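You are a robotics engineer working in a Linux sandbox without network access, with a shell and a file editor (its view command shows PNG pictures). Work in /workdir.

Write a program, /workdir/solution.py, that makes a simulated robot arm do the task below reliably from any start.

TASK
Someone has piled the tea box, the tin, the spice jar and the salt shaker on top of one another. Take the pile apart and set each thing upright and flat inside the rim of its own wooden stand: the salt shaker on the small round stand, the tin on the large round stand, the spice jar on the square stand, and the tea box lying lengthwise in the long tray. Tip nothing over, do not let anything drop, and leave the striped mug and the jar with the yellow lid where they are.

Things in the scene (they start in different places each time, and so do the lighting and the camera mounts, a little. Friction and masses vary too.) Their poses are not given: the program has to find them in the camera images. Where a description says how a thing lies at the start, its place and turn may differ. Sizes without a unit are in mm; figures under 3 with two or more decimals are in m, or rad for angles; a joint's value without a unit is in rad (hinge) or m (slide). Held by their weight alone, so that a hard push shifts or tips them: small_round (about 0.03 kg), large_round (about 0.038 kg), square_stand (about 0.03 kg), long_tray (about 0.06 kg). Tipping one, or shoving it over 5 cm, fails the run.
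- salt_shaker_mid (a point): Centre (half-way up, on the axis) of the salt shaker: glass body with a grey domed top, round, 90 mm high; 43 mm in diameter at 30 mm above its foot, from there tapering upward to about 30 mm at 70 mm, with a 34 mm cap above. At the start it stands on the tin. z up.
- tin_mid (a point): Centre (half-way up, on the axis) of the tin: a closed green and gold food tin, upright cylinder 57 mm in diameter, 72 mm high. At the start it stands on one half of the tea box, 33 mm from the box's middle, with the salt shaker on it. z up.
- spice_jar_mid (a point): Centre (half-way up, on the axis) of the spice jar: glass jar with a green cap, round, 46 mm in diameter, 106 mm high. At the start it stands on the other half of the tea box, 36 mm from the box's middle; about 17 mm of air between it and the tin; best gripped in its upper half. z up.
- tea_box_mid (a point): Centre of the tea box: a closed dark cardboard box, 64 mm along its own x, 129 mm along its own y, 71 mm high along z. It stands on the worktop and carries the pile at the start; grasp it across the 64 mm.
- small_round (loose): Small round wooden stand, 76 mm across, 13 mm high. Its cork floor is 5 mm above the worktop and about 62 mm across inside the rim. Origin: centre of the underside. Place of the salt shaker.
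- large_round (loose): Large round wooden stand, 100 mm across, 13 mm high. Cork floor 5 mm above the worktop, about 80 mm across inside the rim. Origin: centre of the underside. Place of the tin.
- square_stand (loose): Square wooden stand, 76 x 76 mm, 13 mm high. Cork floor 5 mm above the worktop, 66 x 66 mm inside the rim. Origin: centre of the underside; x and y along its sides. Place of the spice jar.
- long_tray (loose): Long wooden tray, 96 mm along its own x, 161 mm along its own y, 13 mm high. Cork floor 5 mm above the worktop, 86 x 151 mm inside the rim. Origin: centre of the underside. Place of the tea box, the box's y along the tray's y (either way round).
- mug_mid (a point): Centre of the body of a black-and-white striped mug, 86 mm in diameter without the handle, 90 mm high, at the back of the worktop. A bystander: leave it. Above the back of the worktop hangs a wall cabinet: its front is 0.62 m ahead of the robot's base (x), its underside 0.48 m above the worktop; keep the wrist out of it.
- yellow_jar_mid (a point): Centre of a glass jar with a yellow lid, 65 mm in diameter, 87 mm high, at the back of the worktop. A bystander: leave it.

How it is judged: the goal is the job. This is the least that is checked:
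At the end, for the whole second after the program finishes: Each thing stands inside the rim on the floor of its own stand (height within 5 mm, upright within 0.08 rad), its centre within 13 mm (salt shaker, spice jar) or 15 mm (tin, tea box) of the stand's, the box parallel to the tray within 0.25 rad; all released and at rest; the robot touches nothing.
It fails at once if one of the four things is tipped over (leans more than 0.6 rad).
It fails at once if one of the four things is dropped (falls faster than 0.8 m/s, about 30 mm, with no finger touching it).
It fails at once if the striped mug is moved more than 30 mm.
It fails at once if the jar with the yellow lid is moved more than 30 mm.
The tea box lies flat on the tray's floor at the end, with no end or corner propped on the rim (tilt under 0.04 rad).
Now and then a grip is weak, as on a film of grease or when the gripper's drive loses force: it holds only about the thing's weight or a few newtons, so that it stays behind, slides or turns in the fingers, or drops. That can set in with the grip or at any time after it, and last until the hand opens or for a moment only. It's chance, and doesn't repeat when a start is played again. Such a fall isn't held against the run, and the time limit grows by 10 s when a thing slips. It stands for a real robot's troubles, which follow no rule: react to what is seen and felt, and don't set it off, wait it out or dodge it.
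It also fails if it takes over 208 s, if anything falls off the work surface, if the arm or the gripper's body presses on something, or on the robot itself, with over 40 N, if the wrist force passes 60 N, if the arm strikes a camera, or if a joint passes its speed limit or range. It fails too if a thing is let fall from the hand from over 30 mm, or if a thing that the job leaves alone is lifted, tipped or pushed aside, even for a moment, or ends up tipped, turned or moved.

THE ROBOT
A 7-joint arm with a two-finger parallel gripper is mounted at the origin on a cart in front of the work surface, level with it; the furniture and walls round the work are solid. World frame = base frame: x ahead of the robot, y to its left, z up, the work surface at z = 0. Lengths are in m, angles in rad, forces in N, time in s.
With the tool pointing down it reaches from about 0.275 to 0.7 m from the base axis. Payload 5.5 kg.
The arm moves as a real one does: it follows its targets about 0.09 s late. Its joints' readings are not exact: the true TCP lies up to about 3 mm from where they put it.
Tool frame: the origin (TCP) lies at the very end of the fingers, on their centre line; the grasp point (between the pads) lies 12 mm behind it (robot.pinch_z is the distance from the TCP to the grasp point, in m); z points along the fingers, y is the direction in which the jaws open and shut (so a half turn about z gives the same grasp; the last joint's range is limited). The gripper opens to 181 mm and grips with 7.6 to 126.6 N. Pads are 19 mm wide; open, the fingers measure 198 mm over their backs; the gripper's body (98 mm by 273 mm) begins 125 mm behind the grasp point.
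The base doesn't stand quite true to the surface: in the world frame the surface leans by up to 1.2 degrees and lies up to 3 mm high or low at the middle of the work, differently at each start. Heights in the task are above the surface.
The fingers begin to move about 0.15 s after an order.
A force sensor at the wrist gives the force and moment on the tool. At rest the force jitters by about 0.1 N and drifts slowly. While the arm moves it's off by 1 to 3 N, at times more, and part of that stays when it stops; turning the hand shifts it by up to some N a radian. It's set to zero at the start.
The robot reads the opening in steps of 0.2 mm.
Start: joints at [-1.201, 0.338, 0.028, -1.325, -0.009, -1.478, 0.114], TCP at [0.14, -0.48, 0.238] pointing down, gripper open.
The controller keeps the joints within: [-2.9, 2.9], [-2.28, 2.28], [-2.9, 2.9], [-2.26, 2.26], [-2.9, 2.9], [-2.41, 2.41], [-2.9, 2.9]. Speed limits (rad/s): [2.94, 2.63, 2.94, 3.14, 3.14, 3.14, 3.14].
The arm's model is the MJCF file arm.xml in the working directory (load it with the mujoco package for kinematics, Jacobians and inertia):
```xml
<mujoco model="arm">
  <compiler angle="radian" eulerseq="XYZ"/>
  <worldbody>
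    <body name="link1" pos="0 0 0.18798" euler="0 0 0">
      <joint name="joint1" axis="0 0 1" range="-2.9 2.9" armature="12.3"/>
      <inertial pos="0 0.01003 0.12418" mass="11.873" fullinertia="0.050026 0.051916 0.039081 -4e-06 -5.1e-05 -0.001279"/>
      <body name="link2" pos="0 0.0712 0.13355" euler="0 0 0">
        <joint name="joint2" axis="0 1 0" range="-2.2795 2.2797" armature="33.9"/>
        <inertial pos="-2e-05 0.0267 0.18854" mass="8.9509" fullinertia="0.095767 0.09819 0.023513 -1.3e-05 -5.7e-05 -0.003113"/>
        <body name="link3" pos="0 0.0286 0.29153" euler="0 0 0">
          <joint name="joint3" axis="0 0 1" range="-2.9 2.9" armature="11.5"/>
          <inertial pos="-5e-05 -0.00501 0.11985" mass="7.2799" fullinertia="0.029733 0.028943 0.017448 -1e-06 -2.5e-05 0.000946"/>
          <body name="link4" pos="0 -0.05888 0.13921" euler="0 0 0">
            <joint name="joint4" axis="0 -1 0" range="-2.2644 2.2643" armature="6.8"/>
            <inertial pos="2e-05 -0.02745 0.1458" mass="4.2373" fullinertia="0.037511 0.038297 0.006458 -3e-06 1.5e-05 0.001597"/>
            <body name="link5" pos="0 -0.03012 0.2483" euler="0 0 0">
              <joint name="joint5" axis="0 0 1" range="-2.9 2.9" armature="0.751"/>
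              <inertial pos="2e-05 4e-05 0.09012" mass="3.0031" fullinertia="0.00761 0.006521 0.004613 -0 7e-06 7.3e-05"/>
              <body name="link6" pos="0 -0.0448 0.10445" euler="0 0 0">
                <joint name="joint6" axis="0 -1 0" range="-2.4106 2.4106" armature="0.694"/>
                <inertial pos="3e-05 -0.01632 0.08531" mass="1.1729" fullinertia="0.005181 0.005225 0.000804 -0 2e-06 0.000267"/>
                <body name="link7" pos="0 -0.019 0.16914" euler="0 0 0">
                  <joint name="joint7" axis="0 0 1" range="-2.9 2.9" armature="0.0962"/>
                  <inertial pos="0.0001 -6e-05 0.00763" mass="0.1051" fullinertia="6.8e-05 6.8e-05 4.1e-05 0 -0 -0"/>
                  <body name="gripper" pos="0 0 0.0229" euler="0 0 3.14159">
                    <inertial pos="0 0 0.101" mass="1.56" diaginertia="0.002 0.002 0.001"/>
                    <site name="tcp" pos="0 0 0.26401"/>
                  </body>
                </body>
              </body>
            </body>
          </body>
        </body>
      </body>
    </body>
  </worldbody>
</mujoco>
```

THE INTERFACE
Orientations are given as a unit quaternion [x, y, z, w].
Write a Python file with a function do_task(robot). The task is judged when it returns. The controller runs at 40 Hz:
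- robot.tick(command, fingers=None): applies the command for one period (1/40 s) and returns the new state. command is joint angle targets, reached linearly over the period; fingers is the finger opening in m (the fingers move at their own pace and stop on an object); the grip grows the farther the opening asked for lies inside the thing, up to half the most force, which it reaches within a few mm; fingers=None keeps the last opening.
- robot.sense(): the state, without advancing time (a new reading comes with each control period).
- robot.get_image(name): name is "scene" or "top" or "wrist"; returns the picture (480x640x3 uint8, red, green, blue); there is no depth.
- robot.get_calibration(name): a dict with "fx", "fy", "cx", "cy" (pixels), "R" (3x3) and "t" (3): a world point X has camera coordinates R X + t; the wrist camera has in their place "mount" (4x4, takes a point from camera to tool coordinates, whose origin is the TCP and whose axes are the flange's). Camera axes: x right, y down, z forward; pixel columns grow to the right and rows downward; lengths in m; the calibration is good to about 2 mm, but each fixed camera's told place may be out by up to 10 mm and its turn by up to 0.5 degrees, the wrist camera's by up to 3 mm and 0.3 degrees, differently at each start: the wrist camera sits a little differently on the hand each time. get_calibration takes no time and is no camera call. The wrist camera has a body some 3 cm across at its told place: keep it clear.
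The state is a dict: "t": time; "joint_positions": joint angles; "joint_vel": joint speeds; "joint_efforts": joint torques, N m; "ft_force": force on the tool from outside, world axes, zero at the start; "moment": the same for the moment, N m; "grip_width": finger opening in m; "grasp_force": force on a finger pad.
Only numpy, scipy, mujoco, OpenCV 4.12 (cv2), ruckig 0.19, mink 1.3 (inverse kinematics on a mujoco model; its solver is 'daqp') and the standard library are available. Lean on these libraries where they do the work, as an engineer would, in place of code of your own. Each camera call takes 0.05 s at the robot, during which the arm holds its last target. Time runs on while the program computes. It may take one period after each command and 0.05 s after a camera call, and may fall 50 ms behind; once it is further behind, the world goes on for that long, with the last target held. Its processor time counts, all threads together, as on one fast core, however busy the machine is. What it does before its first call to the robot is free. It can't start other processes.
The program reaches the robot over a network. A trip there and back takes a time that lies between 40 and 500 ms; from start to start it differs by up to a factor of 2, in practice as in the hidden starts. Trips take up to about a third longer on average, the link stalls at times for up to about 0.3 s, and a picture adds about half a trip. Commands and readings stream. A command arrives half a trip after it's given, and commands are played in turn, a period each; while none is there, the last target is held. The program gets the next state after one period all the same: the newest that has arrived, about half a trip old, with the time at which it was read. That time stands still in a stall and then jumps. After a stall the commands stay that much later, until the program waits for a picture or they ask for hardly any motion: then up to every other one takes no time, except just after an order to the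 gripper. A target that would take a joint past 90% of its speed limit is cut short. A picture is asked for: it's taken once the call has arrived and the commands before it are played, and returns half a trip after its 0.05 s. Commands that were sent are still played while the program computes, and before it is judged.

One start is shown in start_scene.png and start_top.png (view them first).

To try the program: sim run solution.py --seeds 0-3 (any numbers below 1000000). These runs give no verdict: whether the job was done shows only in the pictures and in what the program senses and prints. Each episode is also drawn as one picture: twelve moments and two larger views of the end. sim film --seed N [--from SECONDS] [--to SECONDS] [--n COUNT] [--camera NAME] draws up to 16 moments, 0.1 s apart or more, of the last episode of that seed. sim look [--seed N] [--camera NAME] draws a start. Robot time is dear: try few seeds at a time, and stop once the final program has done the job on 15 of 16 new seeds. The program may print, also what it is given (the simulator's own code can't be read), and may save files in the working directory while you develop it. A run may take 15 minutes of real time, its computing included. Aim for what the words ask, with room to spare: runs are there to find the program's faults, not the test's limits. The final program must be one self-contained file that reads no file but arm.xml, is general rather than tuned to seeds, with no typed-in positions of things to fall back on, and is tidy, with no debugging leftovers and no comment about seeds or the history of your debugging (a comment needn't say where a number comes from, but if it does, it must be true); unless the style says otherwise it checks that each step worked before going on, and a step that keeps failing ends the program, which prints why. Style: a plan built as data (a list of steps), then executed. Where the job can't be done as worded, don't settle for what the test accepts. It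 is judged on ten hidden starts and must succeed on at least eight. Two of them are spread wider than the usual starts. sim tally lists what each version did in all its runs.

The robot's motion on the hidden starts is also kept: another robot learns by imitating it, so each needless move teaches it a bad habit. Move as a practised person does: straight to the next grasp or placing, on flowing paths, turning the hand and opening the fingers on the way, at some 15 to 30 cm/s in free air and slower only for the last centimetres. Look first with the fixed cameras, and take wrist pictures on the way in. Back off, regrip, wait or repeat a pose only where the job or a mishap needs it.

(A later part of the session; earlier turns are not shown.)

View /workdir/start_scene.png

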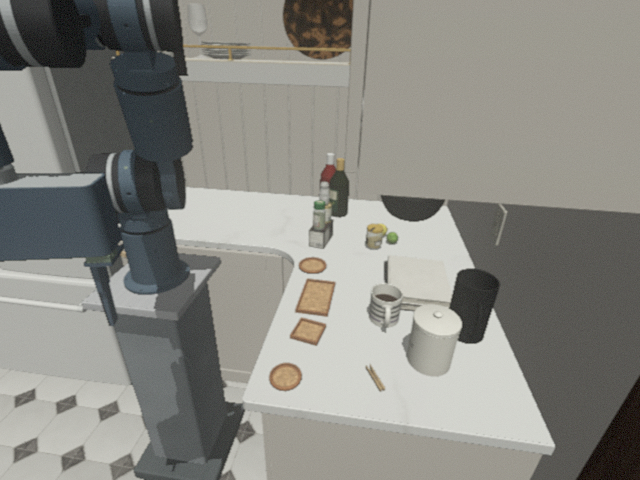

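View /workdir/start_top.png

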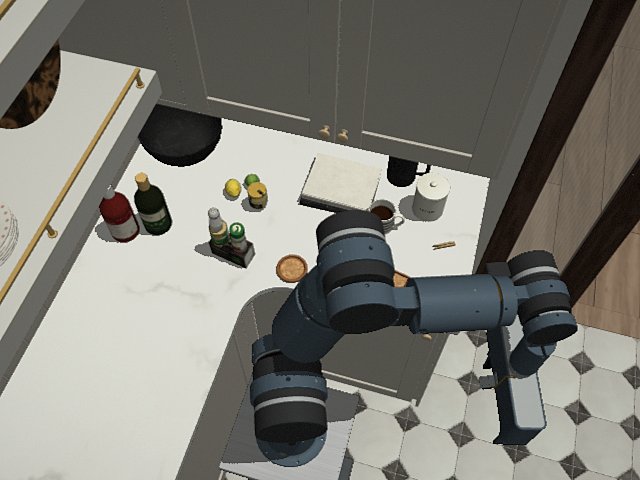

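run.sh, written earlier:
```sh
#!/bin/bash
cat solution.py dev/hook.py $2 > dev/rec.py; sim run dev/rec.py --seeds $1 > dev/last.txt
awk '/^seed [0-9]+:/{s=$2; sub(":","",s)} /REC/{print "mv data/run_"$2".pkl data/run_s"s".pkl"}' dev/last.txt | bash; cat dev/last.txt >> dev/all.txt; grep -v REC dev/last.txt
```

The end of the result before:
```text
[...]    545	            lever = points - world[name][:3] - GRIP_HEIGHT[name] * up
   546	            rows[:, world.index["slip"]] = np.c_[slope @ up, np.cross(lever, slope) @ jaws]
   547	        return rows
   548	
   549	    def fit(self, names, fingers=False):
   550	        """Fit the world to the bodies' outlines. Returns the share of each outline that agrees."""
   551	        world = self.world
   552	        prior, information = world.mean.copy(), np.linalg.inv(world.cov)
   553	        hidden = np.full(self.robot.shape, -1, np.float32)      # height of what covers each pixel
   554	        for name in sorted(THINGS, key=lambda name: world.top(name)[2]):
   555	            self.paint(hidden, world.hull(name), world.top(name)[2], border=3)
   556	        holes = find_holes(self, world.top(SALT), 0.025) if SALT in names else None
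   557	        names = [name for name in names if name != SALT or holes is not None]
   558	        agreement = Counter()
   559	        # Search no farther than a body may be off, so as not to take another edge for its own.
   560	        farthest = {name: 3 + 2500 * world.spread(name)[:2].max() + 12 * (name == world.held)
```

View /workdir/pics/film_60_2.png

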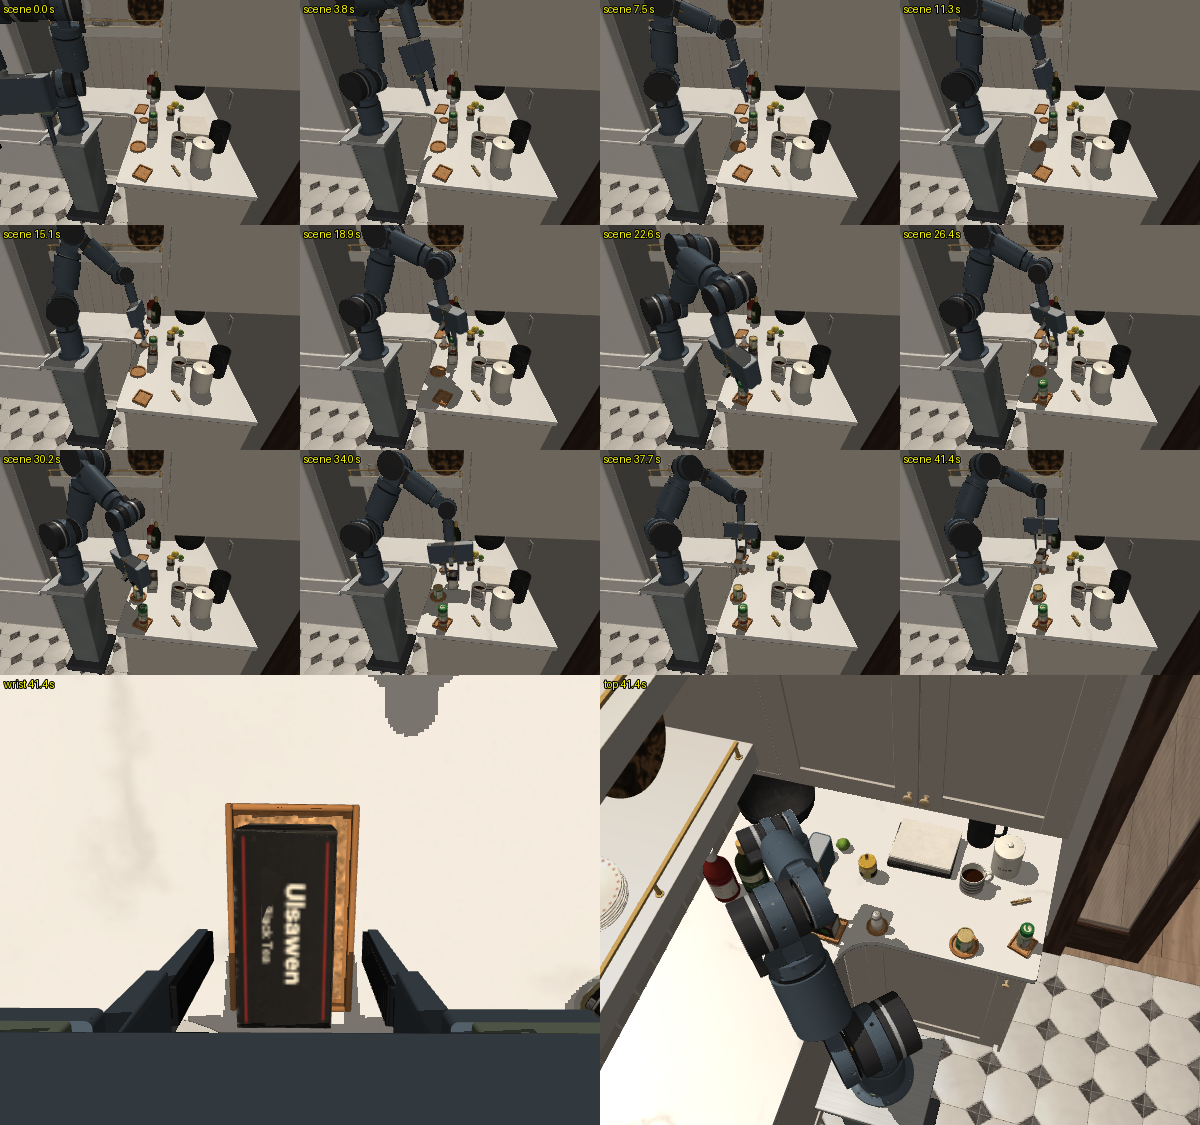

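```bash
cd /workdir && cat -n solution.py | sed -n '300,316p;560,860p'
```

```bash
cd /workdir && cat -n solution.py | sed -n '860,1300p'
```

```bash
cd /workdir && cat dev/hook.py dev/run.sh dev/ed.py; sim tally; sim --help
```

```text
   300	    crest = (fall[:, 6:-6] >= fall[:, 5:-7]) & (fall[:, 6:-6] > fall[:, 7:-5])
   301	    best, rows = (score * crest).argmax(1) + 6, np.arange(len(points))
   302	    before, at, after = (fall[rows, best + k] for k in (-1, 0, 1))
   303	    offsets = steps[best] + 0.25 * (after - before) / np.maximum(2 * at - before - after, 1e-6)
   304	    return normals, offsets, (score * crest).max(1) > 0.0008
   305	
   306	
   307	def find_holes(view, top, reach):
   308	    """Pixels of the ring of holes in the shaker's dome within `reach` (m) of `top`, or None."""
   309	    scale = view.focal[0] / ((top - view.origin) @ view.rotation[:, 2])
   310	    half = int((reach + 2 * HOLE_RING) * scale)
   311	    corner = view.project(top).round() - half
   312	    patch = view.sample(np.mgrid[:2 * half + 1, :2 * half + 1].T + corner)
   313	    r, around, b = cv2.split(cv2.morphologyEx(patch, cv2.MORPH_CLOSE, np.ones((7, 7))))
   314	    depth = cv2.GaussianBlur((around - patch[..., 1]) / (around + 0.1), None, 1.0)
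   315	    on_grey = (np.abs(r - b) < 0.2 * around + 0.03) & (around > 0.15)
   316	    spots = np.argwhere((depth == ndimage.maximum_filter(depth, 5)) & (depth > 0.025) & on_grey)
   560	        farthest = {name: 3 + 2500 * world.spread(name)[:2].max() + 12 * (name == world.held)
   561	                    for name in names}
   562	        for reach, tolerance in ((16, 8.0), (8, 3.0), (4, 1.5), (2, 0.8)):
   563	            hessian, gradient = information.copy(), information @ (prior - world.mean)
   564	            for name in names + ["fingers"] * fingers:
   565	                points, normals, offsets = (
   566	                    self.measure_fingers(reach) if name == "fingers"
   567	                    else self.measure(name, min(reach, int(farthest[name])), hidden, holes))
   568	                if len(points) < 5:
   569	                    agreement[name] = 0
   570	                    continue
   571	                rows = self.rows(name, points, normals)
   572	                if name == SALT:
   573	                    weights, bias = np.full(len(points), 0.3 ** -2), 0.15
   574	                    agreement[name] = np.mean(np.abs(offsets) < 1.5)
   575	                else:
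   576	                    weights, bias = 0.8 ** -2 / (1 + (offsets / tolerance) ** 2) ** 2, 0.2
   577	                    whole = len(FACES[name].shape.outline()[0]) if name in FACES else len(points)
   578	                    agreement[name] = np.sum(np.abs(offsets) < 1.5) / whole
   579	                # All of one outline may be seen a little too wide or too narrow.
   580	                weight = np.diag(weights) - np.outer(weights, weights) / (weights.sum() + bias ** -2)
   581	                hessian += rows.T @ weight @ rows
   582	                gradient += rows.T @ weight @ offsets
   583	            world.mean += np.linalg.solve(hessian, gradient)
   584	            self.aim()
   585	        world.cov = np.linalg.inv(hessian)
   586	        return agreement
   587	
   588	
   589	# ------------------------------------------------------------------------------- the arm
   590	# A hand pose is x, y, z of the grasp point, then yaw, tilt and roll. With yaw 0 the jaws open
   591	# along y. Tilt turns the hand about the line of the jaws, which an upright thing does not
   592	# feel; a positive tilt leans the wrist away from the camera's side. Roll slants that line.
   593	
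   594	RATE = 40
   595	TRAVEL_SPEED, RISE_SPEED, CLOSING_SPEED, TOUCH_SPEED = 0.28, 0.18, 0.1, 0.04
   596	TURN_SPEED, JOINT_SPEED = 1.3, 1.7
   597	SMOOTHING = signal.windows.hann(21)[1:-1] / signal.windows.hann(21).sum()
   598	WANTED_ROOM, LEAST_ROOM = 0.012, -0.013     # counted from the extra room below
   599	
   600	# Fixed furnishings as boxes (low corner, high corner, extra room to keep from them).
   601	FURNISHINGS = [
   602	    ((0.62, -0.6, 0.48), (1.1, 0.9, 1.5), 0.015),       # wall cabinet
   603	    ((0.595, -0.02, 0.545), (0.62, 0.12, 0.585), 0.01),  # its knobs
   604	    ((-0.6, 0.505, 0.575), (0.62, 0.9, 0.66), 0.02),    # shelf on the left wall
   605	    ((-0.6, 0.53, 0.66), (0.62, 0.9, 1.2), 0.02),       # its rail and what is above it
   606	    ((0.49, 0.575, 0.0), (0.58, 0.8, 0.22), 0.005),     # the bottles' corner
   607	    ((0.51, 0.6, 0.22), (0.55, 0.8, 0.29), 0.01),
   608	    ((0.42, 0.65, 0.0), (0.52, 0.8, 0.29), 0.005),
   609	    ((0.635, -0.45, 0.0), (1.1, 0.55, 0.095), 0.0),     # back of the worktop
   610	    ((0.73, -0.45, 0.0), (1.1, 0.55, 0.2), 0.005),
   611	]
   612	
   613	
   614	def level_frame(pose):
   615	    """The hand's frame without its tilt: a gripped thing stands along its z."""
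   616	    return Rotation.from_euler("ZX", pose[[3, 5]]).as_matrix()
   617	
   618	
   619	def raised(pose, height):
   620	    return pose + [0, 0, height, 0, 0, 0]
   621	
   622	
   623	class Kinematics:
   624	    """Inverse kinematics, and the room between the arm and the kitchen and the things."""
   625	
   626	    def __init__(self):
   627	        spec, kind = mujoco.MjSpec.from_file("arm.xml"), mujoco.mjtGeom
   628	        tcp = spec.site("tcp").pos[2]
   629	
   630	        def part(body, **geom):
   631	            spec.body(body).add_geom(contype=1, conaffinity=0, **geom)
   632	
   633	        def rod(body, shape, radius, fromto):
   634	            part(body, type=shape, size=[radius, 0, 0], fromto=fromto)
   635	
   636	        def block(name, *extents):
   637	            spec.add_mesh(name=name, uservert=np.ravel(list(itertools.product(*extents))))
   638	            part("gripper", name=name, type=kind.mjGEOM_MESH, meshname=name)
   639	
   640	        rod("link4", kind.mjGEOM_CYLINDER, 0.075, [0, -0.06, 0, 0, 0.16, 0])
   641	        rod("link4", kind.mjGEOM_CAPSULE, 0.057, [0, -0.03, 0.1, 0, -0.03, 0.27])
   642	        rod("link6", kind.mjGEOM_CYLINDER, 0.052, [0, -0.048, 0, 0, 0.12, 0])
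   643	        rod("link6", kind.mjGEOM_CAPSULE, 0.04, [0, -0.019, 0.05, 0, -0.019, 0.17])
   644	        part("gripper", type=kind.mjGEOM_SPHERE, size=[0.022, 0, 0], pos=[0.081, 0.008, tcp - 0.244])
   645	        block("body", (-0.074, 0.03), (-0.137, 0.137), (tcp - 0.26, tcp - 0.137))
   646	        for finger in ("left", "right"):
   647	            block(finger, (-0.011, 0.011), (-0.005, 0.005), (tcp - 0.137, tcp))
   648	        obstacle = dict(contype=0, conaffinity=1, margin=0.035)
   649	        for low, high, _ in FURNISHINGS:
   650	            spec.worldbody.add_geom(type=kind.mjGEOM_BOX, pos=np.add(low, high) / 2,
   651	                                    size=np.subtract(high, low) / 2, **obstacle)
   652	        for name in THINGS:
   653	            width, length, height, is_round = SHAPES[name]
   654	            size = [width / 2, height / 2, 0] if is_round else [width / 2, length / 2, height / 2]
   655	            spec.worldbody.add_body(name=name, mocap=True).add_geom(
   656	                type=kind.mjGEOM_CYLINDER if is_round else kind.mjGEOM_BOX, size=size,
   657	                pos=[0, 0, height / 2], **obstacle)
   658	        spec.option.disableflags |= mujoco.mjtDisableBit.mjDSBL_MIDPHASE    # the fingers get moved
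   659	        self.model = spec.compile()
   660	        self.data = mujoco.MjData(self.model)
   661	        self.extra_room = np.zeros(self.model.ngeom)
   662	        self.extra_room[:len(FURNISHINGS)] = [room for _, _, room in FURNISHINGS]
   663	        self.configuration = mink.Configuration(self.model)
   664	        self.reach = mink.FrameTask("tcp", "site", 1.0, orientation_cost=0.5, lm_damping=0.05)
   665	        self.elbow = mink.PostureTask(self.model, cost=[0, 0, 0.05, 0, 0, 0, 0])
   666	        self.elbow.set_target(np.zeros(7))
   667	        self.pinch = 0.0
   668	
   669	    def tool(self, joints):
   670	        self.data.qpos[:] = joints
   671	        mujoco.mj_kinematics(self.model, self.data)
   672	        site, frame = self.data.site("tcp"), np.eye(4)
   673	        frame[:3, :3], frame[:3, 3] = site.xmat.reshape(3, 3), site.xpos
   674	        return frame
   675	
   676	    def pose(self, joints):
   677	        frame = self.tool(joints)
   678	        yaw, roll, tilt = Rotation.from_matrix(frame[:3, :3] * [1, -1, -1]).as_euler("ZXY")
   679	        return np.r_[frame[:3, 3] - self.pinch * frame[:3, 2], yaw, -tilt, roll]
   680	
   681	    def solve(self, pose, joints, last_step=0.06):
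   682	        """Joint angles for a hand pose, starting from `joints`; None if it is out of reach."""
   683	        rotation = Rotation.from_euler("ZXY", [pose[3], pose[5], -pose[4]]).as_matrix() * [1, -1, -1]
   684	        self.reach.set_target(mink.SE3.from_rotation_and_translation(
   685	            mink.SO3.from_matrix(rotation), pose[:3] + self.pinch * rotation[:, 2]))
   686	        self.configuration.update(joints)
   687	        for _ in range(10):
   688	            step = mink.solve_ik(self.configuration, [self.reach, self.elbow], 1.0, "daqp", 1e-5,
   689	                                 limits=[])
   690	            size = np.abs(step).max()
   691	            self.configuration.integrate_inplace(step / max(1, size / 0.8), 1.0)
   692	            if size < last_step:
   693	                return self.configuration.q
   694	        return None
   695	
   696	    @staticmethod
   697	    def guess(pose):
   698	        """Joint angles with the elbow up and the hand down, near those for the pose."""
   699	        bearing = np.arctan2(pose[1], pose[0]) + 0.1
   700	        return np.array([bearing, 0.4, 0, -1.5, 0, -1.1, bearing - pose[3]])
   701	
   702	    def bulk(self, joints):
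   703	        """The arm's rough outline, as sets of points that each span a convex body."""
   704	        self.tool(joints)
   705	        links, elbow = self.data.xpos[1:9], self.data.body("link4")
   706	        housing = elbow.xpos, elbow.xpos + 0.12 * elbow.xmat.reshape(3, 3)[:, 1]
   707	        ball = 0.075 * np.r_[np.eye(3), -np.eye(3)]
   708	        return [np.r_[a + ball, b + ball] for a, b in (*zip(links, links[1:]), housing)]
   709	
   710	    def furnish(self, poses, opening):
   711	        """Put in the things that have a pose, and set the fingers' opening."""
   712	        for i, name in enumerate(THINGS):
   713	            x, y, z, yaw = poses.get(name, (0, 0, -1, 0))
   714	            self.data.mocap_pos[i] = x, y, z
   715	            self.data.mocap_quat[i] = np.cos(yaw / 2), 0, 0, np.sin(yaw / 2)
   716	        for name, side in (("left", 1), ("right", -1)):
   717	            self.model.geom(name).pos[1] = side * (opening / 2 + 0.005)
   718	
   719	    def room(self, poses, joints, enough=-1.0):
   720	        """The least room along the poses, up to what is wanted, and the joints at the last.
   721	
   722	        It gives up as soon as there is less than `enough`.
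   723	        """
   724	        least = WANTED_ROOM
   725	        for pose in poses:
   726	            solved = self.solve(pose, joints, 0.1)
   727	            if solved is None:
   728	                return -1.0, joints
   729	            joints = solved
   730	            self.tool(joints)
   731	            mujoco.mj_collision(self.model, self.data)
   732	            gaps = self.data.contact.dist - self.extra_room[self.data.contact.geom].sum(1)
   733	            # Nearing a joint's limit, a straight elbow or a straight wrist counts the same way.
   734	            slack = min(*(self.model.jnt_range[:, 1] - np.abs(joints) - 0.06), *(-joints[[3, 5]] - 0.4))
   735	            least = min(least, 0.3 * slack, *gaps)
   736	            if least < enough:
   737	                break
   738	        return least, joints
   739	
   740	
   741	class Route:
   742	    """Straight legs between hand poses, each with its speed; corners are rounded when played."""
   743	
   744	    def __init__(self, start):
   745	        self.poses, self.speeds = [start], []
   746	
   747	    def to(self, pose, speed=TRAVEL_SPEED):
   748	        self.poses.append(pose)
   749	        self.speeds.append(speed)
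   750	        return self
   751	
   752	    def over(self, goal, obstacles, rise, bow):
   753	        """Go straight up by `rise`, then to `goal` by the lowest arch over the obstacles.
   754	
   755	        An obstacle is x, y, radius and the height at which the grasp point clears it. The way
   756	        is drawn `bow` towards the robot, away from the wall cabinet.
   757	        """
   758	        start, u = self.poses[-1], np.linspace(0, 1, 41)[:, None]
   759	        way = start + u * u * (3 - 2 * u) * (goal - start)
   760	        pull = np.clip(np.array([start[0], goal[0]]) - 0.43, 0, bow)
   761	        way[:, :1] -= 3 * u * (1 - u) * ((1 - u) * pull[0] + u * pull[1])
   762	        along = np.cumsum(np.r_[0, np.linalg.norm(np.diff(way[:, :2], axis=0), axis=1) + 1e-5])
   763	        share = along / along[-1]
   764	        way[:, 3:] = start[3:] + share[:, None] * (goal - start)[3:]
   765	        heights = np.full(len(way), min(start[2] + rise, goal[2]) - 1e-3)
   766	        heights[[0, -1]] = start[2] + rise, goal[2]
   767	        for x, y, radius, height in obstacles:
   768	            distance = np.linalg.norm(way[:, :2] - [x, y], axis=1)
   769	            # What stands close by at the start is in the way only if the way leads towards it.
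   770	            near = distance < min(radius, max(distance[0] - 0.002, 0.6 * radius))
   771	            heights[near] = np.maximum(heights[near], height)
   772	        arch = np.sort(spatial.ConvexHull(np.r_[np.c_[share, heights], [[0, -1], [1, -1]]]).vertices)[:-2]
   773	        way[:, 2] = np.interp(share, share[arch], heights[arch])
   774	        for pose in way:
   775	            self.to(pose)
   776	        return self.to(goal)
   777	
   778	    def samples(self, least_times=0.0):
   779	        """The poses period by period, at constant speed along each leg."""
   780	        path = np.array(self.poses)
   781	        legs = np.diff(path, axis=0)
   782	        times = np.max([np.linalg.norm(legs[:, :3], axis=1) / self.speeds,
   783	                        np.abs(legs[:, 2]) / RISE_SPEED,
   784	                        np.linalg.norm(legs[:, 3:], axis=1) / TURN_SPEED], axis=0)
   785	        times = np.r_[0, np.cumsum(np.maximum(times, least_times) + 1e-6)]
   786	        clock = np.arange(0, times[-1] + 1 / RATE, 1 / RATE)
   787	        return np.column_stack([np.interp(clock, times, column) for column in path.T])
   788	
   789	    def checkpoints(self):
   790	        poses = smooth(self.samples())
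   791	        return np.r_[poses[10:-10:7], poses[-1:]]
   792	
   793	
   794	def smooth(samples):
   795	    """Round the corners and ease from and to rest; this adds one smoothing window of periods."""
   796	    padded = np.pad(samples, ((len(SMOOTHING) - 1,) * 2, (0, 0)), "edge")
   797	    return signal.convolve2d(padded, SMOOTHING[:, None], "valid")
   798	
   799	
   800	class Arm:
   801	    """Streams hand poses to the robot."""
   802	
   803	    def __init__(self, robot, kinematics):
   804	        self.robot, self.kinematics = robot, kinematics
   805	        self.state = robot.sense()
   806	        self.joints = np.array(self.state["joint_positions"])
   807	        self.pose = kinematics.pose(self.joints)
   808	        self.opening = self.state["grip_width"]
   809	
   810	    def joints_for(self, pose, near, last_step):
   811	        joints = self.kinematics.solve(pose, near, last_step)
   812	        if joints is None:
   813	            raise Mishap("the way leaves the arm's reach")
   814	        return joints
   815	
   816	    def tick(self, pose=None, fingers=None):
   817	        if pose is not None:
   818	            self.joints, self.pose = self.joints_for(pose, self.joints, 0.01), pose
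   819	        self.opening = self.opening if fingers is None else fingers
   820	        self.state = self.robot.tick(self.joints, fingers)
   821	
   822	    def follow(self, route, stop=None, fingers=None):
   823	        """Play a route; `fingers(pose)` gives the opening on the way.
   824	
   825	        If `stop()` comes true, the hand brakes, and the pose at which that was felt is returned.
   826	        """
   827	        joints = [self.joints]
   828	        for pose in route.poses[1:]:
   829	            joints.append(self.joints_for(pose, joints[-1], 0.1))
   830	        samples = route.samples(np.abs(np.diff(joints, axis=0)).max(1) / JOINT_SPEED)
   831	        for i, pose in enumerate(smooth(samples)):
   832	            opening = fingers(pose) if fingers else self.opening
   833	            self.tick(pose, None if opening == self.opening else opening)
   834	            if stop and stop():
   835	                felt_at = self.measured()
   836	                for braking in smooth(samples[:i + 1])[i + 1:]:
   837	                    self.tick(braking)
   838	                return felt_at
   839	        return None
   840	
   841	    def wait(self, condition, timeout):
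   842	        for _ in range(int(timeout * RATE)):
   843	            if condition():
   844	                return True
   845	            self.tick()
   846	        return False
   847	
   848	    def measured(self):
   849	        return self.kinematics.pose(self.state["joint_positions"])
   850	
   851	
   852	# -------------------------------------------------------------------------------- the job
   853	
   854	LOOK_HEIGHT = 0.33           # of the grasp point when the wrist camera takes a wide look
   855	HOVER = 0.05                # a thing's foot above its stand when the wrist camera looks
   856	HEADROOM = 0.04             # under a carried thing, enough even if it has slid in the fingers
   857	FINGER_GAP = 0.011          # between each open finger and the thing
   858	SQUEEZE = 0.012             # how far inside a thing the fingers are sent
   859	# Opening the firm grip by this much leaves about 10 N; the softer the thing, the more it takes.
   860	EASE = {SALT: 0.0006, JAR: 0.0004, TIN: 0.0004, BOX: 0.0002}
```

```text
   860	EASE = {SALT: 0.0006, JAR: 0.0004, TIN: 0.0004, BOX: 0.0002}
   861	# How far the eased hand goes on past the expected touch. The jar and the tin just slide up in
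   862	# the fingers, but the tapered shaker soon wedges, and the box jams if it lands on an edge.
   863	PRESS = {SALT: 0.0015, JAR: 0.003, TIN: 0.003, BOX: -0.0005}
   864	
   865	# The hand's yaw, tilt and roll at the pick and at the place, and the bow of the way between.
   866	Grip = namedtuple("Grip", "pick place bow")
   867	
   868	
   869	class Planner:
   870	    """Chooses grips and routes among bodies whose x, y, z and yaw are given by name."""
   871	
   872	    BOWS = (0.0, 0.07, 0.14)
   873	
   874	    def __init__(self, kinematics, poses, thing, stand_measured=True):
   875	        self.kinematics, self.poses, self.thing = kinematics, poses, thing
   876	        # A stand still to be measured is looked at from short of it, or the thing would hide it.
   877	        self.short = 0.0 if stand_measured else 0.07
   878	        self.others = {name: pose for name, pose in poses.items() if name != thing}
   879	        self.opening = GRIP_WIDTH[thing] + 2 * FINGER_GAP
   880	        # How far the hand must rise from its grip for the fingertips to clear the thing.
   881	        self.clear = SHAPES[thing].height - GRIP_HEIGHT[thing] + kinematics.pinch + 0.018
   882	
   883	    def grasp(self, angles):
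   884	        return raised(np.r_[self.poses[self.thing][:3], angles], GRIP_HEIGHT[self.thing])
   885	
   886	    def release(self, angles):
   887	        return raised(np.r_[self.poses[STAND_OF[self.thing]][:3], angles], CORK + GRIP_HEIGHT[self.thing])
   888	
   889	    @staticmethod
   890	    def obstacles(poses, radius, below):
   891	        """Bodies as obstacles to what reaches `radius` round and `below` the grasp point."""
   892	        found = []
   893	        for name, pose in poses.items():
   894	            width, length, height, is_round = SHAPES[name]
   895	            for along in {(width - length) / 2, 0, (length - width) / 2}:
   896	                found.append((*(pose[:2] + along * turn(pose[3])[:2, 1]),
   897	                              width * (0.5 if is_round else 0.65) + radius, pose[2] + height + below))
   898	        return found
   899	
   900	    def carry_obstacles(self):
   901	        others = {name: pose for name, pose in self.others.items() if name != STAND_OF[self.thing]}
   902	        return self.obstacles(others, SHAPES[self.thing].length / 2 + 0.025,
   903	                              GRIP_HEIGHT[self.thing] + HEADROOM)
   904	
   905	    def carry(self, start, grip):
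   906	        """From a grasp to the pose by the thing's stand from which the wrist camera looks.
   907	
   908	        The fingers leave as if the thing might stay behind: straight up until they would clear it.
   909	        """
   910	        goal, obstacles = raised(self.release(grip.place), HOVER), self.carry_obstacles()
   911	        goal[:2] -= self.short * turn(goal[3])[:2, 0]
   912	        goal[2] = max([goal[2]] + [height for x, y, radius, height in obstacles
   913	                                   if np.hypot(*(goal[:2] - [x, y])) < radius - 0.015])
   914	        own_place = (*start[:2], SHAPES[self.thing].length / 2 + 0.04, start[2] + self.clear)
   915	        return Route(start).over(goal, obstacles + [own_place], self.clear, grip.bow)
   916	
   917	    def reach(self, arm, goal, rise=0.0):
   918	        """For the empty hand: the most direct route with room enough, or else the roomiest."""
   919	        opening = max(arm.opening, self.opening)
   920	        self.kinematics.furnish(self.others, opening)
   921	        obstacles = self.obstacles(self.poses, opening / 2 + 0.03, self.kinematics.pinch + 0.022)
   922	        best_room, best = -np.inf, None
   923	        for bow in self.BOWS:
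   924	            route = Route(arm.pose).over(goal, obstacles, rise, bow)
   925	            room, _ = self.kinematics.room(route.checkpoints(), arm.joints, best_room)
   926	            if room > best_room + 0.002:
   927	                best_room, best = room, route
   928	            if best_room > WANTED_ROOM - 0.002:
   929	                break
   930	        if best_room < LEAST_ROOM - 0.003:
   931	            raise Mishap(f"there is no room to reach the {self.thing}")
   932	        self.room = best_room
   933	        return best
   934	
   935	    def candidates(self):
   936	        """The grips that keep the thing upright, or for the box very nearly so."""
   937	        if SHAPES[self.thing].round:
   938	            tilts = (0.1, 0.25, 0.4, 0.55)
   939	            ends = [[(yaw, 0.0) for yaw in np.linspace(-1.6, 1.6, 9)]] * 2
   940	        else:
   941	            tilts = (0.0, 0.15, 0.3, 0.45)
   942	            ends = [[(nearest_turn(self.poses[name][3] + np.pi / 2, side * np.pi / 2, np.pi), -side * roll)
   943	                     for side in (-1, 1) for roll in (0.0, 0.03, 0.06, 0.09)] for name in (BOX, TRAY)]
   944	        return [Grip((pick[0], tilt, pick[1]), (place[0], tilt, place[1]), bow)
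   945	                for tilt, pick, place, bow in itertools.product(tilts, *ends, self.BOWS)]
   946	
   947	    def grip(self, yaw_before, yaw_after):
   948	        """The grip with the least sum of hand turning and lack of room."""
   949	
   950	        def effort(grip):
   951	            yaws = [yaw_before, grip.pick[0], grip.place[0], yaw_after]
   952	            turns = [abs(a - b) for a, b in zip(yaws, yaws[1:]) if a is not None and b is not None]
   953	            return (sum(turns) + 0.2 * abs(grip.place[0] - grip.pick[0]) + 0.2 * abs(grip.place[0])
   954	                    + 2 * abs(grip.pick[1] - 0.22) + 20 * (abs(grip.pick[2]) + abs(grip.place[2]))
   955	                    + 2 * grip.bow)
   956	
   957	        @functools.cache
   958	        def room_at(end, angles):
   959	            self.kinematics.furnish(self.others, self.opening)
   960	            pose = end(angles)
   961	            return self.kinematics.room([raised(pose, self.clear), pose], self.kinematics.guess(pose))
   962	
   963	        scale = 0.009       # lacking this much room is as bad as a radian of turning
   964	        best_cost, best = np.inf, None
   965	        for turning, grip in sorted((effort(grip), grip) for grip in self.candidates()):
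   966	            if turning > best_cost - 0.1:
   967	                break
   968	            enough = max(LEAST_ROOM, WANTED_ROOM - scale * np.sqrt(best_cost - 0.1 - turning))
   969	            room, at_pick = room_at(self.grasp, grip.pick)
   970	            if room > enough:
   971	                room = min(room, room_at(self.release, grip.place)[0])
   972	            if room > enough:
   973	                self.kinematics.furnish(self.others, GRIP_WIDTH[self.thing])
   974	                way = self.carry(self.grasp(grip.pick), grip).checkpoints()
   975	                room = min(room, self.kinematics.room(way, at_pick, enough)[0])
   976	            if room > enough:
   977	                best_cost, best, self.room = turning + ((WANTED_ROOM - room) / scale) ** 2, grip, room
   978	        if best is None:
   979	            raise Mishap(f"there is no room to move the {self.thing}")
   980	        return best
   981	
   982	
   983	class Job:
   984	    """The steps of the plan. Each raises Mishap if it finds that it has not worked."""
   985	
   986	    def __init__(self, robot, kinematics):
   987	        kinematics.pinch = robot.pinch_z
   988	        self.robot, self.kinematics = robot, kinematics
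   989	        self.arm, self.world = Arm(robot, kinematics), World()
   990	        self.views, self.stands_certain = [], False
   991	        self.failures, self.placed = Counter(), set()
   992	        self.box_yaw = None         # the hand's yaw for the box, which earlier grips work round to
   993	        self.holding = self.grip = None     # the thing in the hand, and the Grip chosen for it
   994	        self.width = self.in_hand = None    # the opening on it; its foot in the hand's level frame
   995	        self.doubt = 0.0            # how far the held thing's foot may be from where it seems
   996	        self.last_felt = None       # where a thing was when it left the fingers
   997	
   998	    # ---- looking
   999	
  1000	    def fixed_view(self, camera):
  1001	        image, calibration = self.robot.get_image(camera), self.robot.get_calibration(camera)
  1002	        view = View(image, calibration, calibration["R"].T, -calibration["R"].T @ calibration["t"])
  1003	        if camera == "top":         # the arm hides part of the worktop from it
  1004	            for body in self.kinematics.bulk(self.arm.joints):
  1005	                view.paint(view.robot, body, 1)
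  1006	        view.balance(view.pixels(Grid((0.44, -0.38), (0.7, 0.55), 0.01), 0.0))
  1007	        return view
  1008	
  1009	    def wrist_view(self):
  1010	        image, calibration = self.robot.get_image("wrist"), self.robot.get_calibration("wrist")
  1011	        state = self.arm.state = self.robot.sense()
  1012	        tool = self.kinematics.tool(state["joint_positions"])
  1013	        return WristView(image, calibration, tool, state["grip_width"], self.world)
  1014	
  1015	    def wide_view(self, xy, thing, rise=0.0):
  1016	        """Bring the open hand to where its camera sees well round a point, and take a picture."""
  1017	        height = LOOK_HEIGHT - 0.02 * (self.failures[thing] % 3)    # a retry looks from elsewhere
  1018	        pose = np.array([min(xy[0] - 0.085, 0.47), np.clip(xy[1], -0.3, 0.31), height, 0, 0.25, 0])
  1019	        if pose[0] < 0.41:          # close to the base the elbow cannot fold enough for the tilt
  1020	            pose[[0, 4]] = max(xy[0] - 0.04, 0.33), 0.1
  1021	        route = self.planner(thing).reach(self.arm, pose, rise)
  1022	        self.arm.follow(route, fingers=lambda now: 0.18 if now[2] > 0.26 else self.arm.opening)
  1023	        view = self.wrist_view()
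  1024	        self.views.append(view)
  1025	        if not self.stands_certain and not self.placed:
  1026	            self.locate_stands()
  1027	        return view
  1028	
  1029	    def view_in_hand(self, thing):
  1030	        """A wrist picture, with the held thing entered where the hand has taken it."""
  1031	        view, world, now = self.wrist_view(), self.world, self.arm.measured()
  1032	        if self.lost():
  1033	            self.give_up_hold(thing, now)
  1034	        world.held, world.hand = thing, level_frame(now)
  1035	        foot = now[:3] + world.hand @ self.in_hand
  1036	        world.mean[world.index[thing][2]] = foot[2]
  1037	        world.reset(thing, [*foot[:2], now[3] - np.pi / 2], [0.001, 0.001, 0.01], [0, 1, 3])
  1038	        world.reset("slip", world["slip"], [0.015, 0.1])
  1039	        return view
  1040	
  1041	    def locate_stands(self):
  1042	        poses, lead = find_stands(self.views)
  1043	        self.stands_certain = lead > 8e-4
  1044	        for name, pose in poses.items():
  1045	            self.world.put(name, pose, 0.0, 0.015)
  1046	
  1047	    def put_pile(self, pose, spread):
  1048	        lengthwise = np.r_[turn(pose[2])[:, 1], 0]
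  1049	        for name, (along, height) in IN_PILE.items():
  1050	            self.world.put(name, np.r_[pose[:2] + along * lengthwise[:2], pose[2]], height, spread)
  1051	        for name in (JAR, TIN):
  1052	            self.world.observe({name: lengthwise, BOX: -lengthwise}, IN_PILE[name][0], 0.002)
  1053	
  1054	    # ---- judging
  1055	
  1056	    def planner(self, thing):
  1057	        return Planner(self.kinematics, {name: self.world[name] for name in SHAPES}, thing,
  1058	                       self.world.measured(STAND_OF[thing]))
  1059	
  1060	    def lost(self):
  1061	        return self.arm.state["grip_width"] < GRIP_WIDTH[self.holding] - SQUEEZE + 0.003
  1062	
  1063	    def give_up_hold(self, thing, pose):
  1064	        self.last_felt, self.holding, self.world.held = pose[:2], None, None
  1065	        self.world.reset("slip", 0, World.SPREAD["slip"])
  1066	        raise Mishap(f"the {thing} slipped out of the fingers")
  1067	
  1068	    def inside_rim(self, thing):
  1069	        world, stand = self.world, STAND_OF[thing]
  1070	        offset = (world.foot(thing) - world[stand][:3])[:2]
  1071	        if SHAPES[stand].round:
  1072	            return np.linalg.norm(offset) < PLAY[thing] - 0.0015
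  1073	        skew = abs(nearest_turn(world[thing][3] - world[stand][3], 0, np.pi)) if thing == BOX else 0
  1074	        corner = np.abs(offset @ turn(world[stand][3])[:2, :2]) + skew * np.array(SHAPES[thing][1::-1]) / 2
  1075	        return corner.max() < PLAY[thing] - 0.0015
  1076	
  1077	    def confirm_release(self):
  1078	        arm = self.arm
  1079	        if not arm.wait(lambda: arm.state["grip_width"] > arm.opening - 2 * FINGER_GAP + 0.003, 2.0):
  1080	            raise Mishap("the fingers do not open")
  1081	
  1082	    # ---- steps
  1083	
  1084	    def survey(self, _):
  1085	        """Find the stands and the pile roughly, with the fixed cameras."""
  1086	        world = self.world
  1087	        if not self.views:
  1088	            self.views = [self.fixed_view("scene"), self.fixed_view("top")]
  1089	            self.locate_stands()
  1090	        grid = Grid(*WORK_AREA, 0.008)
  1091	        free = (grid.xy[..., 0] > 0.31) & (grid.xy[..., 0] < 0.63) & (grid.xy[..., 1] < 0.55)
  1092	        for name in STANDS:
  1093	            free &= grid.distance(world[name]) > 0.07
  1094	        self.put_pile(find_pile(self.views, grid, free), 0.02)
  1095	        at_last = {name: world[name if name in (BOX, *STANDS) else STAND_OF[name]] for name in SHAPES}
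  1096	        with contextlib.suppress(Mishap):       # the rough places may leave no room; the true ones may
  1097	            self.box_yaw = Planner(self.kinematics, at_last, BOX).grip(0.0, None).pick[0]
  1098	
  1099	    def scan(self, thing):
  1100	        """On the way to the pile, measure the stands that will be out of sight from there."""
  1101	        world = self.world
  1102	        passed = [world[name][:2] for name in STANDS
  1103	                  if world[name][1] < min(world[BOX][1], 0.39) - 0.39 and not world.measured(name)]
  1104	        if passed:
  1105	            view = self.wide_view(np.mean(passed, axis=0) + [0, 0.1], thing)
  1106	            view.fit(view.stands_in_sight(), fingers=True)
  1107	
  1108	    def inspect(self, thing):
  1109	        """Measure the pile, and the stands round it, with the wrist camera."""
  1110	        world = self.world
  1111	        view = self.wide_view(world[BOX][:2] - [0, 0.08], thing)
  1112	        if view.search(JAR, 0.11) < 0.3:
  1113	            raise Mishap("the pile is not where the fixed cameras showed it")
  1114	        grid = Grid(world[JAR][:2] - 0.11, world[JAR][:2] + 0.11, 0.0025)
  1115	        lid = grid.match(view.cue_map(gold, grid, world.top(TIN)[2]), FACES[TIN].shape)
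  1116	        beside_jar = np.abs(grid.distance(world[JAR]) - (IN_PILE[JAR][0] - IN_PILE[TIN][0])) < 0.004
  1117	        axis = world[JAR][:2] - grid.xy[peak(lid * beside_jar)]
  1118	        yaw = np.arctan2(-axis[0], axis[1])
  1119	        self.put_pile(np.r_[world[JAR][:2] - IN_PILE[JAR][0] * turn(yaw)[:2, 1], yaw], 0.005)
  1120	        agreement = view.fit([*THINGS, *view.stands_in_sight()], fingers=True)
  1121	        for name in THINGS:
  1122	            if agreement[name] < 0.1:
  1123	                raise Mishap(f"the {name} cannot be made out in the pile")
  1124	
  1125	    def pick(self, thing):
  1126	        """Go to the thing and grip it firmly."""
  1127	        world, arm, planner = self.world, self.arm, self.planner(thing)
  1128	        self.last_felt = world[thing][:2]
  1129	        self.grip = planner.grip(arm.pose[3], None if thing == BOX else self.box_yaw)
  1130	        grasp = planner.grasp(self.grip.pick)
  1131	        route = planner.reach(arm, raised(grasp, planner.clear))
  1132	        route.to(raised(grasp, 0.02), RISE_SPEED).to(grasp, CLOSING_SPEED)
  1133	        self.confirm_release()
  1134	        arm.follow(route, fingers=lambda _: planner.opening)
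  1135	        arm.tick(fingers=GRIP_WIDTH[thing] - SQUEEZE)
  1136	        view = self.wrist_view()        # taken before the fingers start to move
  1137	        pile = [name for name in THINGS if np.linalg.norm((world[name] - world[thing])[:2]) < 0.08]
  1138	        for name in pile:
  1139	            world.loosen(name, [0.002, 0.002, 0, 0.02])
  1140	        view.fit(pile)
  1141	        if not arm.wait(lambda: arm.state["grasp_force"] > 40, 0.9):    # a weak grip: take it anew
  1142	            arm.tick(fingers=planner.opening)
  1143	            self.confirm_release()
  1144	            arm.tick(fingers=GRIP_WIDTH[thing] - SQUEEZE)
  1145	            arm.wait(lambda: arm.state["grasp_force"] > 40, 1.5)
  1146	        self.width, now = arm.state["grip_width"], arm.measured()
  1147	        if arm.state["grasp_force"] < 40 or abs(self.width - GRIP_WIDTH[thing]) > 0.008:
  1148	            raise Mishap(f"the fingers did not close firmly on the {thing}")
  1149	        self.holding = thing
  1150	        self.in_hand = turn(-now[3]) @ (world[thing][:3] - now[:3]) * [1, 0, 1]
  1151	
  1152	    def carry(self, thing):
  1153	        """Take the thing to just above its stand, feeling that it stays in the fingers."""
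  1154	        lost_at = self.arm.follow(self.planner(thing).carry(self.arm.pose, self.grip), stop=self.lost)
  1155	        if lost_at is not None:
  1156	            self.give_up_hold(thing, lost_at)
  1157	
  1158	    def align(self, thing):
  1159	        """See where the stand is, and whether the thing has slid or turned in the fingers."""
  1160	        world, stand = self.world, STAND_OF[thing]
  1161	        view = self.view_in_hand(thing)
  1162	        stands = {stand, *view.stands_in_sight()}
  1163	        if not world.measured(stand) and view.search(stand, 0.035) < 0.3:
  1164	            raise Mishap(f"the {stand} is not where the fixed cameras showed it")
  1165	        agreement = view.fit([thing, *sorted(stands)])
  1166	        slide, pitch = self.seen_slip = self.debug = world["slip"]
  1167	        slid, turned = slide < -0.005, abs(pitch) > 0.08 + 1.5 * world.spread("slip")[1]
  1168	        self.doubt = 0.03 if agreement[thing] < 0.2 else 0.006 if slid or turned else 0.0
  1169	        if not slid or agreement[thing] < 0.2:
  1170	            world.observe({"slip": [1, 0]}, 0, 0.0007)
  1171	        if not turned or agreement[thing] < 0.2:
  1172	            world.observe({"slip": [0, 1]}, 0, 0.003)
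  1173	
  1174	    def setting_down(self, thing):
  1175	        """The hand pose at which the held thing touches the middle of its stand."""
  1176	        world, stand, now = self.world, STAND_OF[thing], self.arm.measured()
  1177	        spin = nearest_turn(world[stand][3] - world[thing][3], 0, np.pi) if thing == BOX else 0
  1178	        planner, slipped = self.planner(thing), world["slip"][1]
  1179	        self.kinematics.furnish(planner.others, planner.opening)
  1180	        for righting in (slipped, slipped / 2, 0):      # undo a turn in the fingers if there is room
  1181	            foot = Rotation.from_rotvec(-righting * world.hand[:, 1]).apply(world.foot(thing) - now[:3])
  1182	            goal = now + [0, 0, 0, spin, righting, 0]
  1183	            goal[:3] = world[stand][:3] + [0, 0, CORK] - turn(spin) @ foot
  1184	            if abs(righting) < 0.02 or self.kinematics.room([raised(goal, HOVER), goal], self.arm.joints)[0] > 0:
  1185	                break
  1186	        edge = SHAPES[thing].width * abs(now[5]) + SHAPES[thing].length * abs(slipped - righting)
  1187	        return raised(goal, edge / 2)
  1188	
  1189	    def place(self, thing):
  1190	        """Lower the thing with an eased grip, see that it is inside the rim, and open the hand."""
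  1191	        world, arm = self.world, self.arm
  1192	        goal, route = self.setting_down(thing), Route(arm.pose)
  1193	        if np.linalg.norm((goal - arm.pose)[:2]) > 0.025:
  1194	            route.over(raised(goal, 0.035 + self.doubt), self.planner(thing).carry_obstacles(), 0.0, 0.0)
  1195	        else:
  1196	            route.to(raised(goal, min(0.03 + self.doubt, arm.pose[2] - goal[2])), RISE_SPEED)
  1197	        route.to(raised(goal, 0.01 + self.doubt), CLOSING_SPEED).to(raised(goal, -PRESS[thing]), TOUCH_SPEED)
  1198	        hanging, firm = arm.state["ft_force"][2], GRIP_WIDTH[thing] - SQUEEZE
  1199	        eased = min(self.width, arm.state["grip_width"], GRIP_WIDTH[thing]) + EASE[thing]
  1200	        arm.follow(route, fingers=lambda now: eased if now[2] < goal[2] + 0.013 + self.doubt else firm)
  1201	        for _ in range(3 if self.doubt else 0):     # after a slip, go on until the touch is felt
  1202	            if arm.wait(lambda: arm.state["ft_force"][2] > hanging + 1.0, 0.5):
  1203	                break
  1204	            arm.follow(Route(arm.pose).to(raised(arm.pose, -0.0025), TOUCH_SPEED))
  1205	        view = self.view_in_hand(thing)
  1206	        if thing != BOX:
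  1207	            world.observe({"slip": [0, 1]}, world["slip"][1], 0.01)
  1208	        agreement = view.fit([thing, *sorted({STAND_OF[thing], *view.stands_in_sight()})])
  1209	        self.debug = (goal[2], (world.foot(thing) - world[STAND_OF[thing]][:3]) * 1e3, world["slip"], arm.state["ft_force"][2] - hanging, arm.state["grasp_force"])
  1210	        if agreement[thing] > 0.2 and not self.inside_rim(thing):
  1211	            arm.tick(fingers=firm)
  1212	            arm.wait(lambda: arm.state["grasp_force"] > 40, 1.0)
  1213	            arm.follow(Route(arm.pose).to(raised(arm.pose, 0.03)))
  1214	            raise Mishap(f"the {thing} came down off centre")
  1215	        arm.tick(fingers=GRIP_WIDTH[thing] + 2 * FINGER_GAP)
  1216	        pose = np.r_[world.foot(thing)[:2], world[thing][3]]
  1217	        self.holding = world.held = None
  1218	        world.reset("slip", 0, World.SPREAD["slip"])
  1219	        world.put(thing, pose, CORK, 0.002)
  1220	        if agreement[thing] <= 0.2:
  1221	            self.last_felt = pose[:2]
  1222	            raise Mishap(f"the {thing} cannot be seen on its stand")
  1223	        self.placed.add(thing)
  1224	
  1225	    def find(self, thing):
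  1226	        """After a mishap, let go and look where the thing stands now."""
  1227	        world, stand = self.world, STAND_OF[thing]
  1228	        self.arm.tick(fingers=max(self.arm.opening, GRIP_WIDTH[thing] + 2 * FINGER_GAP))
  1229	        view = self.wide_view(self.last_felt, thing, rise=0.04)
  1230	        for name in SHAPES:
  1231	            if np.linalg.norm(world[name][:2] - self.last_felt) < 0.15:
  1232	                world.loosen(name, [0.002, 0.002, 0, 0.03])
  1233	        before, found = (world.mean.copy(), world.cov.copy()), []
  1234	        supports = [name for name in (BOX, TIN) if THINGS.index(name) > THINGS.index(thing)]
  1235	        for support in (None, *supports):
  1236	            world.mean, world.cov = before[0].copy(), before[1].copy()
  1237	            view.aim()
  1238	            if support:
  1239	                place, height = world[support], IN_PILE[support][1] + SHAPES[support].height
  1240	                reach = SHAPES[support].length / 2
  1241	            else:
  1242	                place, height, reach = self.last_felt, CORK / 2, 0.13
  1243	            world.put(thing, np.r_[place[:2], 0], height, 0.1, 0.001 if support else 0.003)
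  1244	            if view.search(thing, reach) > 0.3:
  1245	                others = [name for name in THINGS if name != thing and name not in self.placed]
  1246	                agreement = view.fit([thing, *others, *view.stands_in_sight()])
  1247	                found.append((agreement[thing], bool(support), world.mean, world.cov))
  1248	        agreement, on_pile, *state = max(found, key=lambda one: one[:2], default=(0, False))
  1249	        world.mean, world.cov = state if agreement > 0.4 else before
  1250	        self.debug = ([f[:2] for f in found], world[thing])
  1251	        if agreement <= 0.4:
  1252	            raise Mishap(f"the {thing} is not to be seen standing near where it was lost")
  1253	        if not on_pile and self.inside_rim(thing):
  1254	            self.placed.add(thing)
  1255	
  1256	    def withdraw(self, thing):
  1257	        """Lift the open hand clear of the last thing."""
  1258	        self.confirm_release()
  1259	        rise = self.world[thing][2] + GRIP_HEIGHT[thing] + self.planner(thing).clear - self.arm.pose[2]
  1260	        if rise > 0:
  1261	            self.arm.follow(Route(self.arm.pose).to(raised(self.arm.pose, rise)))
  1262	
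  1263	    def repair(self, step):
  1264	        """The steps that lead from a failed one back to where the plan can go on."""
  1265	        if step.action in LOOKING:
  1266	            return [Step(action, step.thing) for action in LOOKING]
  1267	        if step.action == "withdraw":
  1268	            return [step]
  1269	        actions = ("align", "place") if self.holding else ("find", *MOVING)
  1270	        return [Step(action, step.thing) for action in actions]
  1271	
  1272	
  1273	Step = namedtuple("Step", "action thing")
  1274	LOOKING = ("survey", "scan", "inspect")
  1275	MOVING = ("pick", "carry", "align", "place")
  1276	PLAN = [*(Step(action, SALT) for action in LOOKING),
  1277	        *(Step(action, thing) for thing in THINGS for action in MOVING),
  1278	        Step("withdraw", BOX)]
  1279	RETRIES = 4                 # for each thing
  1280	
  1281	
  1282	def do_task(robot):
  1283	    kinematics = Kinematics()
  1284	    job, steps = Job(robot, kinematics), deque(PLAN)
  1285	    while steps:
  1286	        step = steps.popleft()
  1287	        if step.action in MOVING and step.thing in job.placed:
  1288	            continue
  1289	        try:
  1290	            getattr(job, step.action)(step.thing)
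  1291	        except Mishap as mishap:
  1292	            job.failures[step.thing] += 1
  1293	            if job.failures[step.thing] > RETRIES:
  1294	                print(f"Giving up at step '{step.action}': {mishap}.")
  1295	                return
  1296	            print(f"Step '{step.action}' failed: {mishap}. Trying again.")
  1297	            repair = job.repair(step)
  1298	            steps = deque(repair + [later for later in steps if later not in repair])
  1299	    print("All four things stand on their stands.")
```

```text

# ---------------- development recorder
import pickle as _pk, time as _tm, zlib as _zl
np.set_printoptions(precision=4,suppress=True,linewidth=220)
class _Rec:
    def __init__(s,r): s.r=r; s.pinch_z=r.pinch_z; s.log=[]; s.pics=[]; s.step=''; s.get_calibration=r.get_calibration; s.sense=r.sense; s.fits=[]
    def tick(s,q,f=None):
        st=s.r.tick(q,f); s.log.append((s.step,np.array(q),f,st)); return st
    def get_image(s,c):
        im=s.r.get_image(c); s.pics.append((c,im,s.r.get_calibration(c),s.r.sense(),s.step,len(s.log))); return im
_R=None
def _wrap(name):
    f=getattr(Job,name)
    def g(self,th):
        _R.step='%s %s'%(name,th); self.debug=''; self.__dict__['debug']=''
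        t=self.arm.state['t']; n0=len(_R.log); _R.ag=[]
        try: f(self,th)
        finally:
            x=''
            if name=='pick' and self.grip: x='%s w %.4f F %.0f'%(np.r_[self.grip.pick,self.grip.place,self.grip.bow].round(2),self.arm.state['grip_width'],self.arm.state['grasp_force'])
            if name=='place': x='off %s'%((self.world[th]-self.world[STAND_OF[th]])*[1e3,1e3,1e3,1]).round(2)
            if name=='inspect': x='%s plane %s mount %s'%(self.world[BOX],self.world['plane'],self.world['mount'])
            if name=='place' and self.debug: x='foot %s slip %s Fz %.1f gf %.1f'%(self.debug[1].round(1),self.debug[2].round(3),*self.debug[3:]); self.debug=''
            G=[l[3] for l in _R.log[n0:]]
            if name=='carry' and G: x='min gf %.1f w %.1f..%.1f'%(min(g['grasp_force'] for g in G),min(g['grip_width'] for g in G)*1e3,max(g['grip_width'] for g in G)*1e3)
            print('%5.1f %s'%(t,_R.step),x,self.debug,' '.join(_R.ag)); _R.ag=[]
    setattr(Job,name,g)
for _n in ("survey","scan","align",'inspect','pick','carry','place','withdraw','find','check'):
    if hasattr(Job,_n): _wrap(_n)
_fit=WristView.fit
def _fit2(self,names,*a,**k):
    w=self.world; before=(w.mean.copy(),w.cov.copy(),w.held,w.hand)
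    ag=_fit(self,names,*a,**k); _R.fits.append((len(_R.pics)-1,list(names),before,(w.mean.copy(),w.cov.copy(),w.held,w.hand),dict(ag)))
    _R.ag.append('['+' '.join('%s %.2f'%(n[:3],v) for n,v in ag.items())+']'); return ag
WristView.fit=_fit2
_do=do_task
def do_task(robot):
    global _R
    _R=_Rec(robot); n=str(_tm.time_ns()); print('REC',n)
    try: _do(_R)
    finally: _pk.dump((_R.pics,_R.log,_R.fits),open('/workdir/data/run_%s.pkl'%n,'wb'))
_pl=Job.place
def _pl2(self,th):
    n=len(_R.log); h=self.arm.state['ft_force'][2]; _pl(self,th)
    L=[(self.kinematics.pose(l[3]['joint_positions'])[2],l[3]['ft_force'][2]-h,l[3]['grasp_force']) for l in _R.log[n:]]
    c=[z for z,f,g in L if f>5]; c=None
Job.place=_pl2
#!/bin/bash
cat solution.py dev/hook.py $2 > dev/rec.py; sim run dev/rec.py --seeds $1 > dev/last.txt
awk '/^seed [0-9]+:/{s=$2; sub(":","",s)} /REC/{print "mv data/run_"$2".pkl data/run_s"s".pkl"}' dev/last.txt | bash; cat dev/last.txt >> dev/all.txt; grep -v REC dev/last.txt
s=open('solution.py').read()
def rep(a,b):
    global s
    assert s.count(a)>=1,a
    s=s.replace(a,b)
def between(a,b,new):
    global s
    i=s.index(a);j=s.index(b,i); s=s[:i]+new+s[j:]
def done(): open('solution.py','w').write(s)
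version 1, dev/cap0.py: 1 runs, on seeds 0; peak wrist force 0 N, highest fall 0 mm, largest shift of a thing to be left alone 0 mm
version 2, dev/cap1.py: 40 runs, on seeds 0-39; peak wrist force 0 N, highest fall 0 mm, largest shift of a thing to be left alone 0 mm
version 3, dev/cap2.py: 2 runs, on seeds 4,6; peak wrist force 5 N, highest fall 0 mm, largest shift of a thing to be left alone 0 mm
version 4, dev/rec.py: 2 runs, on seeds 4,9; peak wrist force 68 N, highest fall 0 mm, largest shift of a thing to be left alone 0 mm
version 5, dev/rec.py: 4 runs, on seeds 4,6,9,20; peak wrist force 62 N, highest fall 3 mm, largest shift of a thing to be left alone 0 mm
version 6, dev/rec.py: 1 runs, on seeds 9; peak wrist force 3 N, highest fall 0 mm, largest shift of a thing to be left alone 0 mm
version 7, dev/rec.py: 6 runs, on seeds 0-1,6,9,14,20; peak wrist force 62 N, highest fall 0 mm, largest shift of a thing to be left alone 0 mm
version 8, dev/rec.py: 4 runs, on seeds 2-3,5,20; peak wrist force 27 N, highest fall 0 mm, largest shift of a thing to be left alone 0 mm
The program as it stands hasn't run.
usage: sim [-h] {run,look,film,tally} ...

positional arguments:
  {run,look,film,tally}

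options:
  -h, --help            show this help message and exit
```

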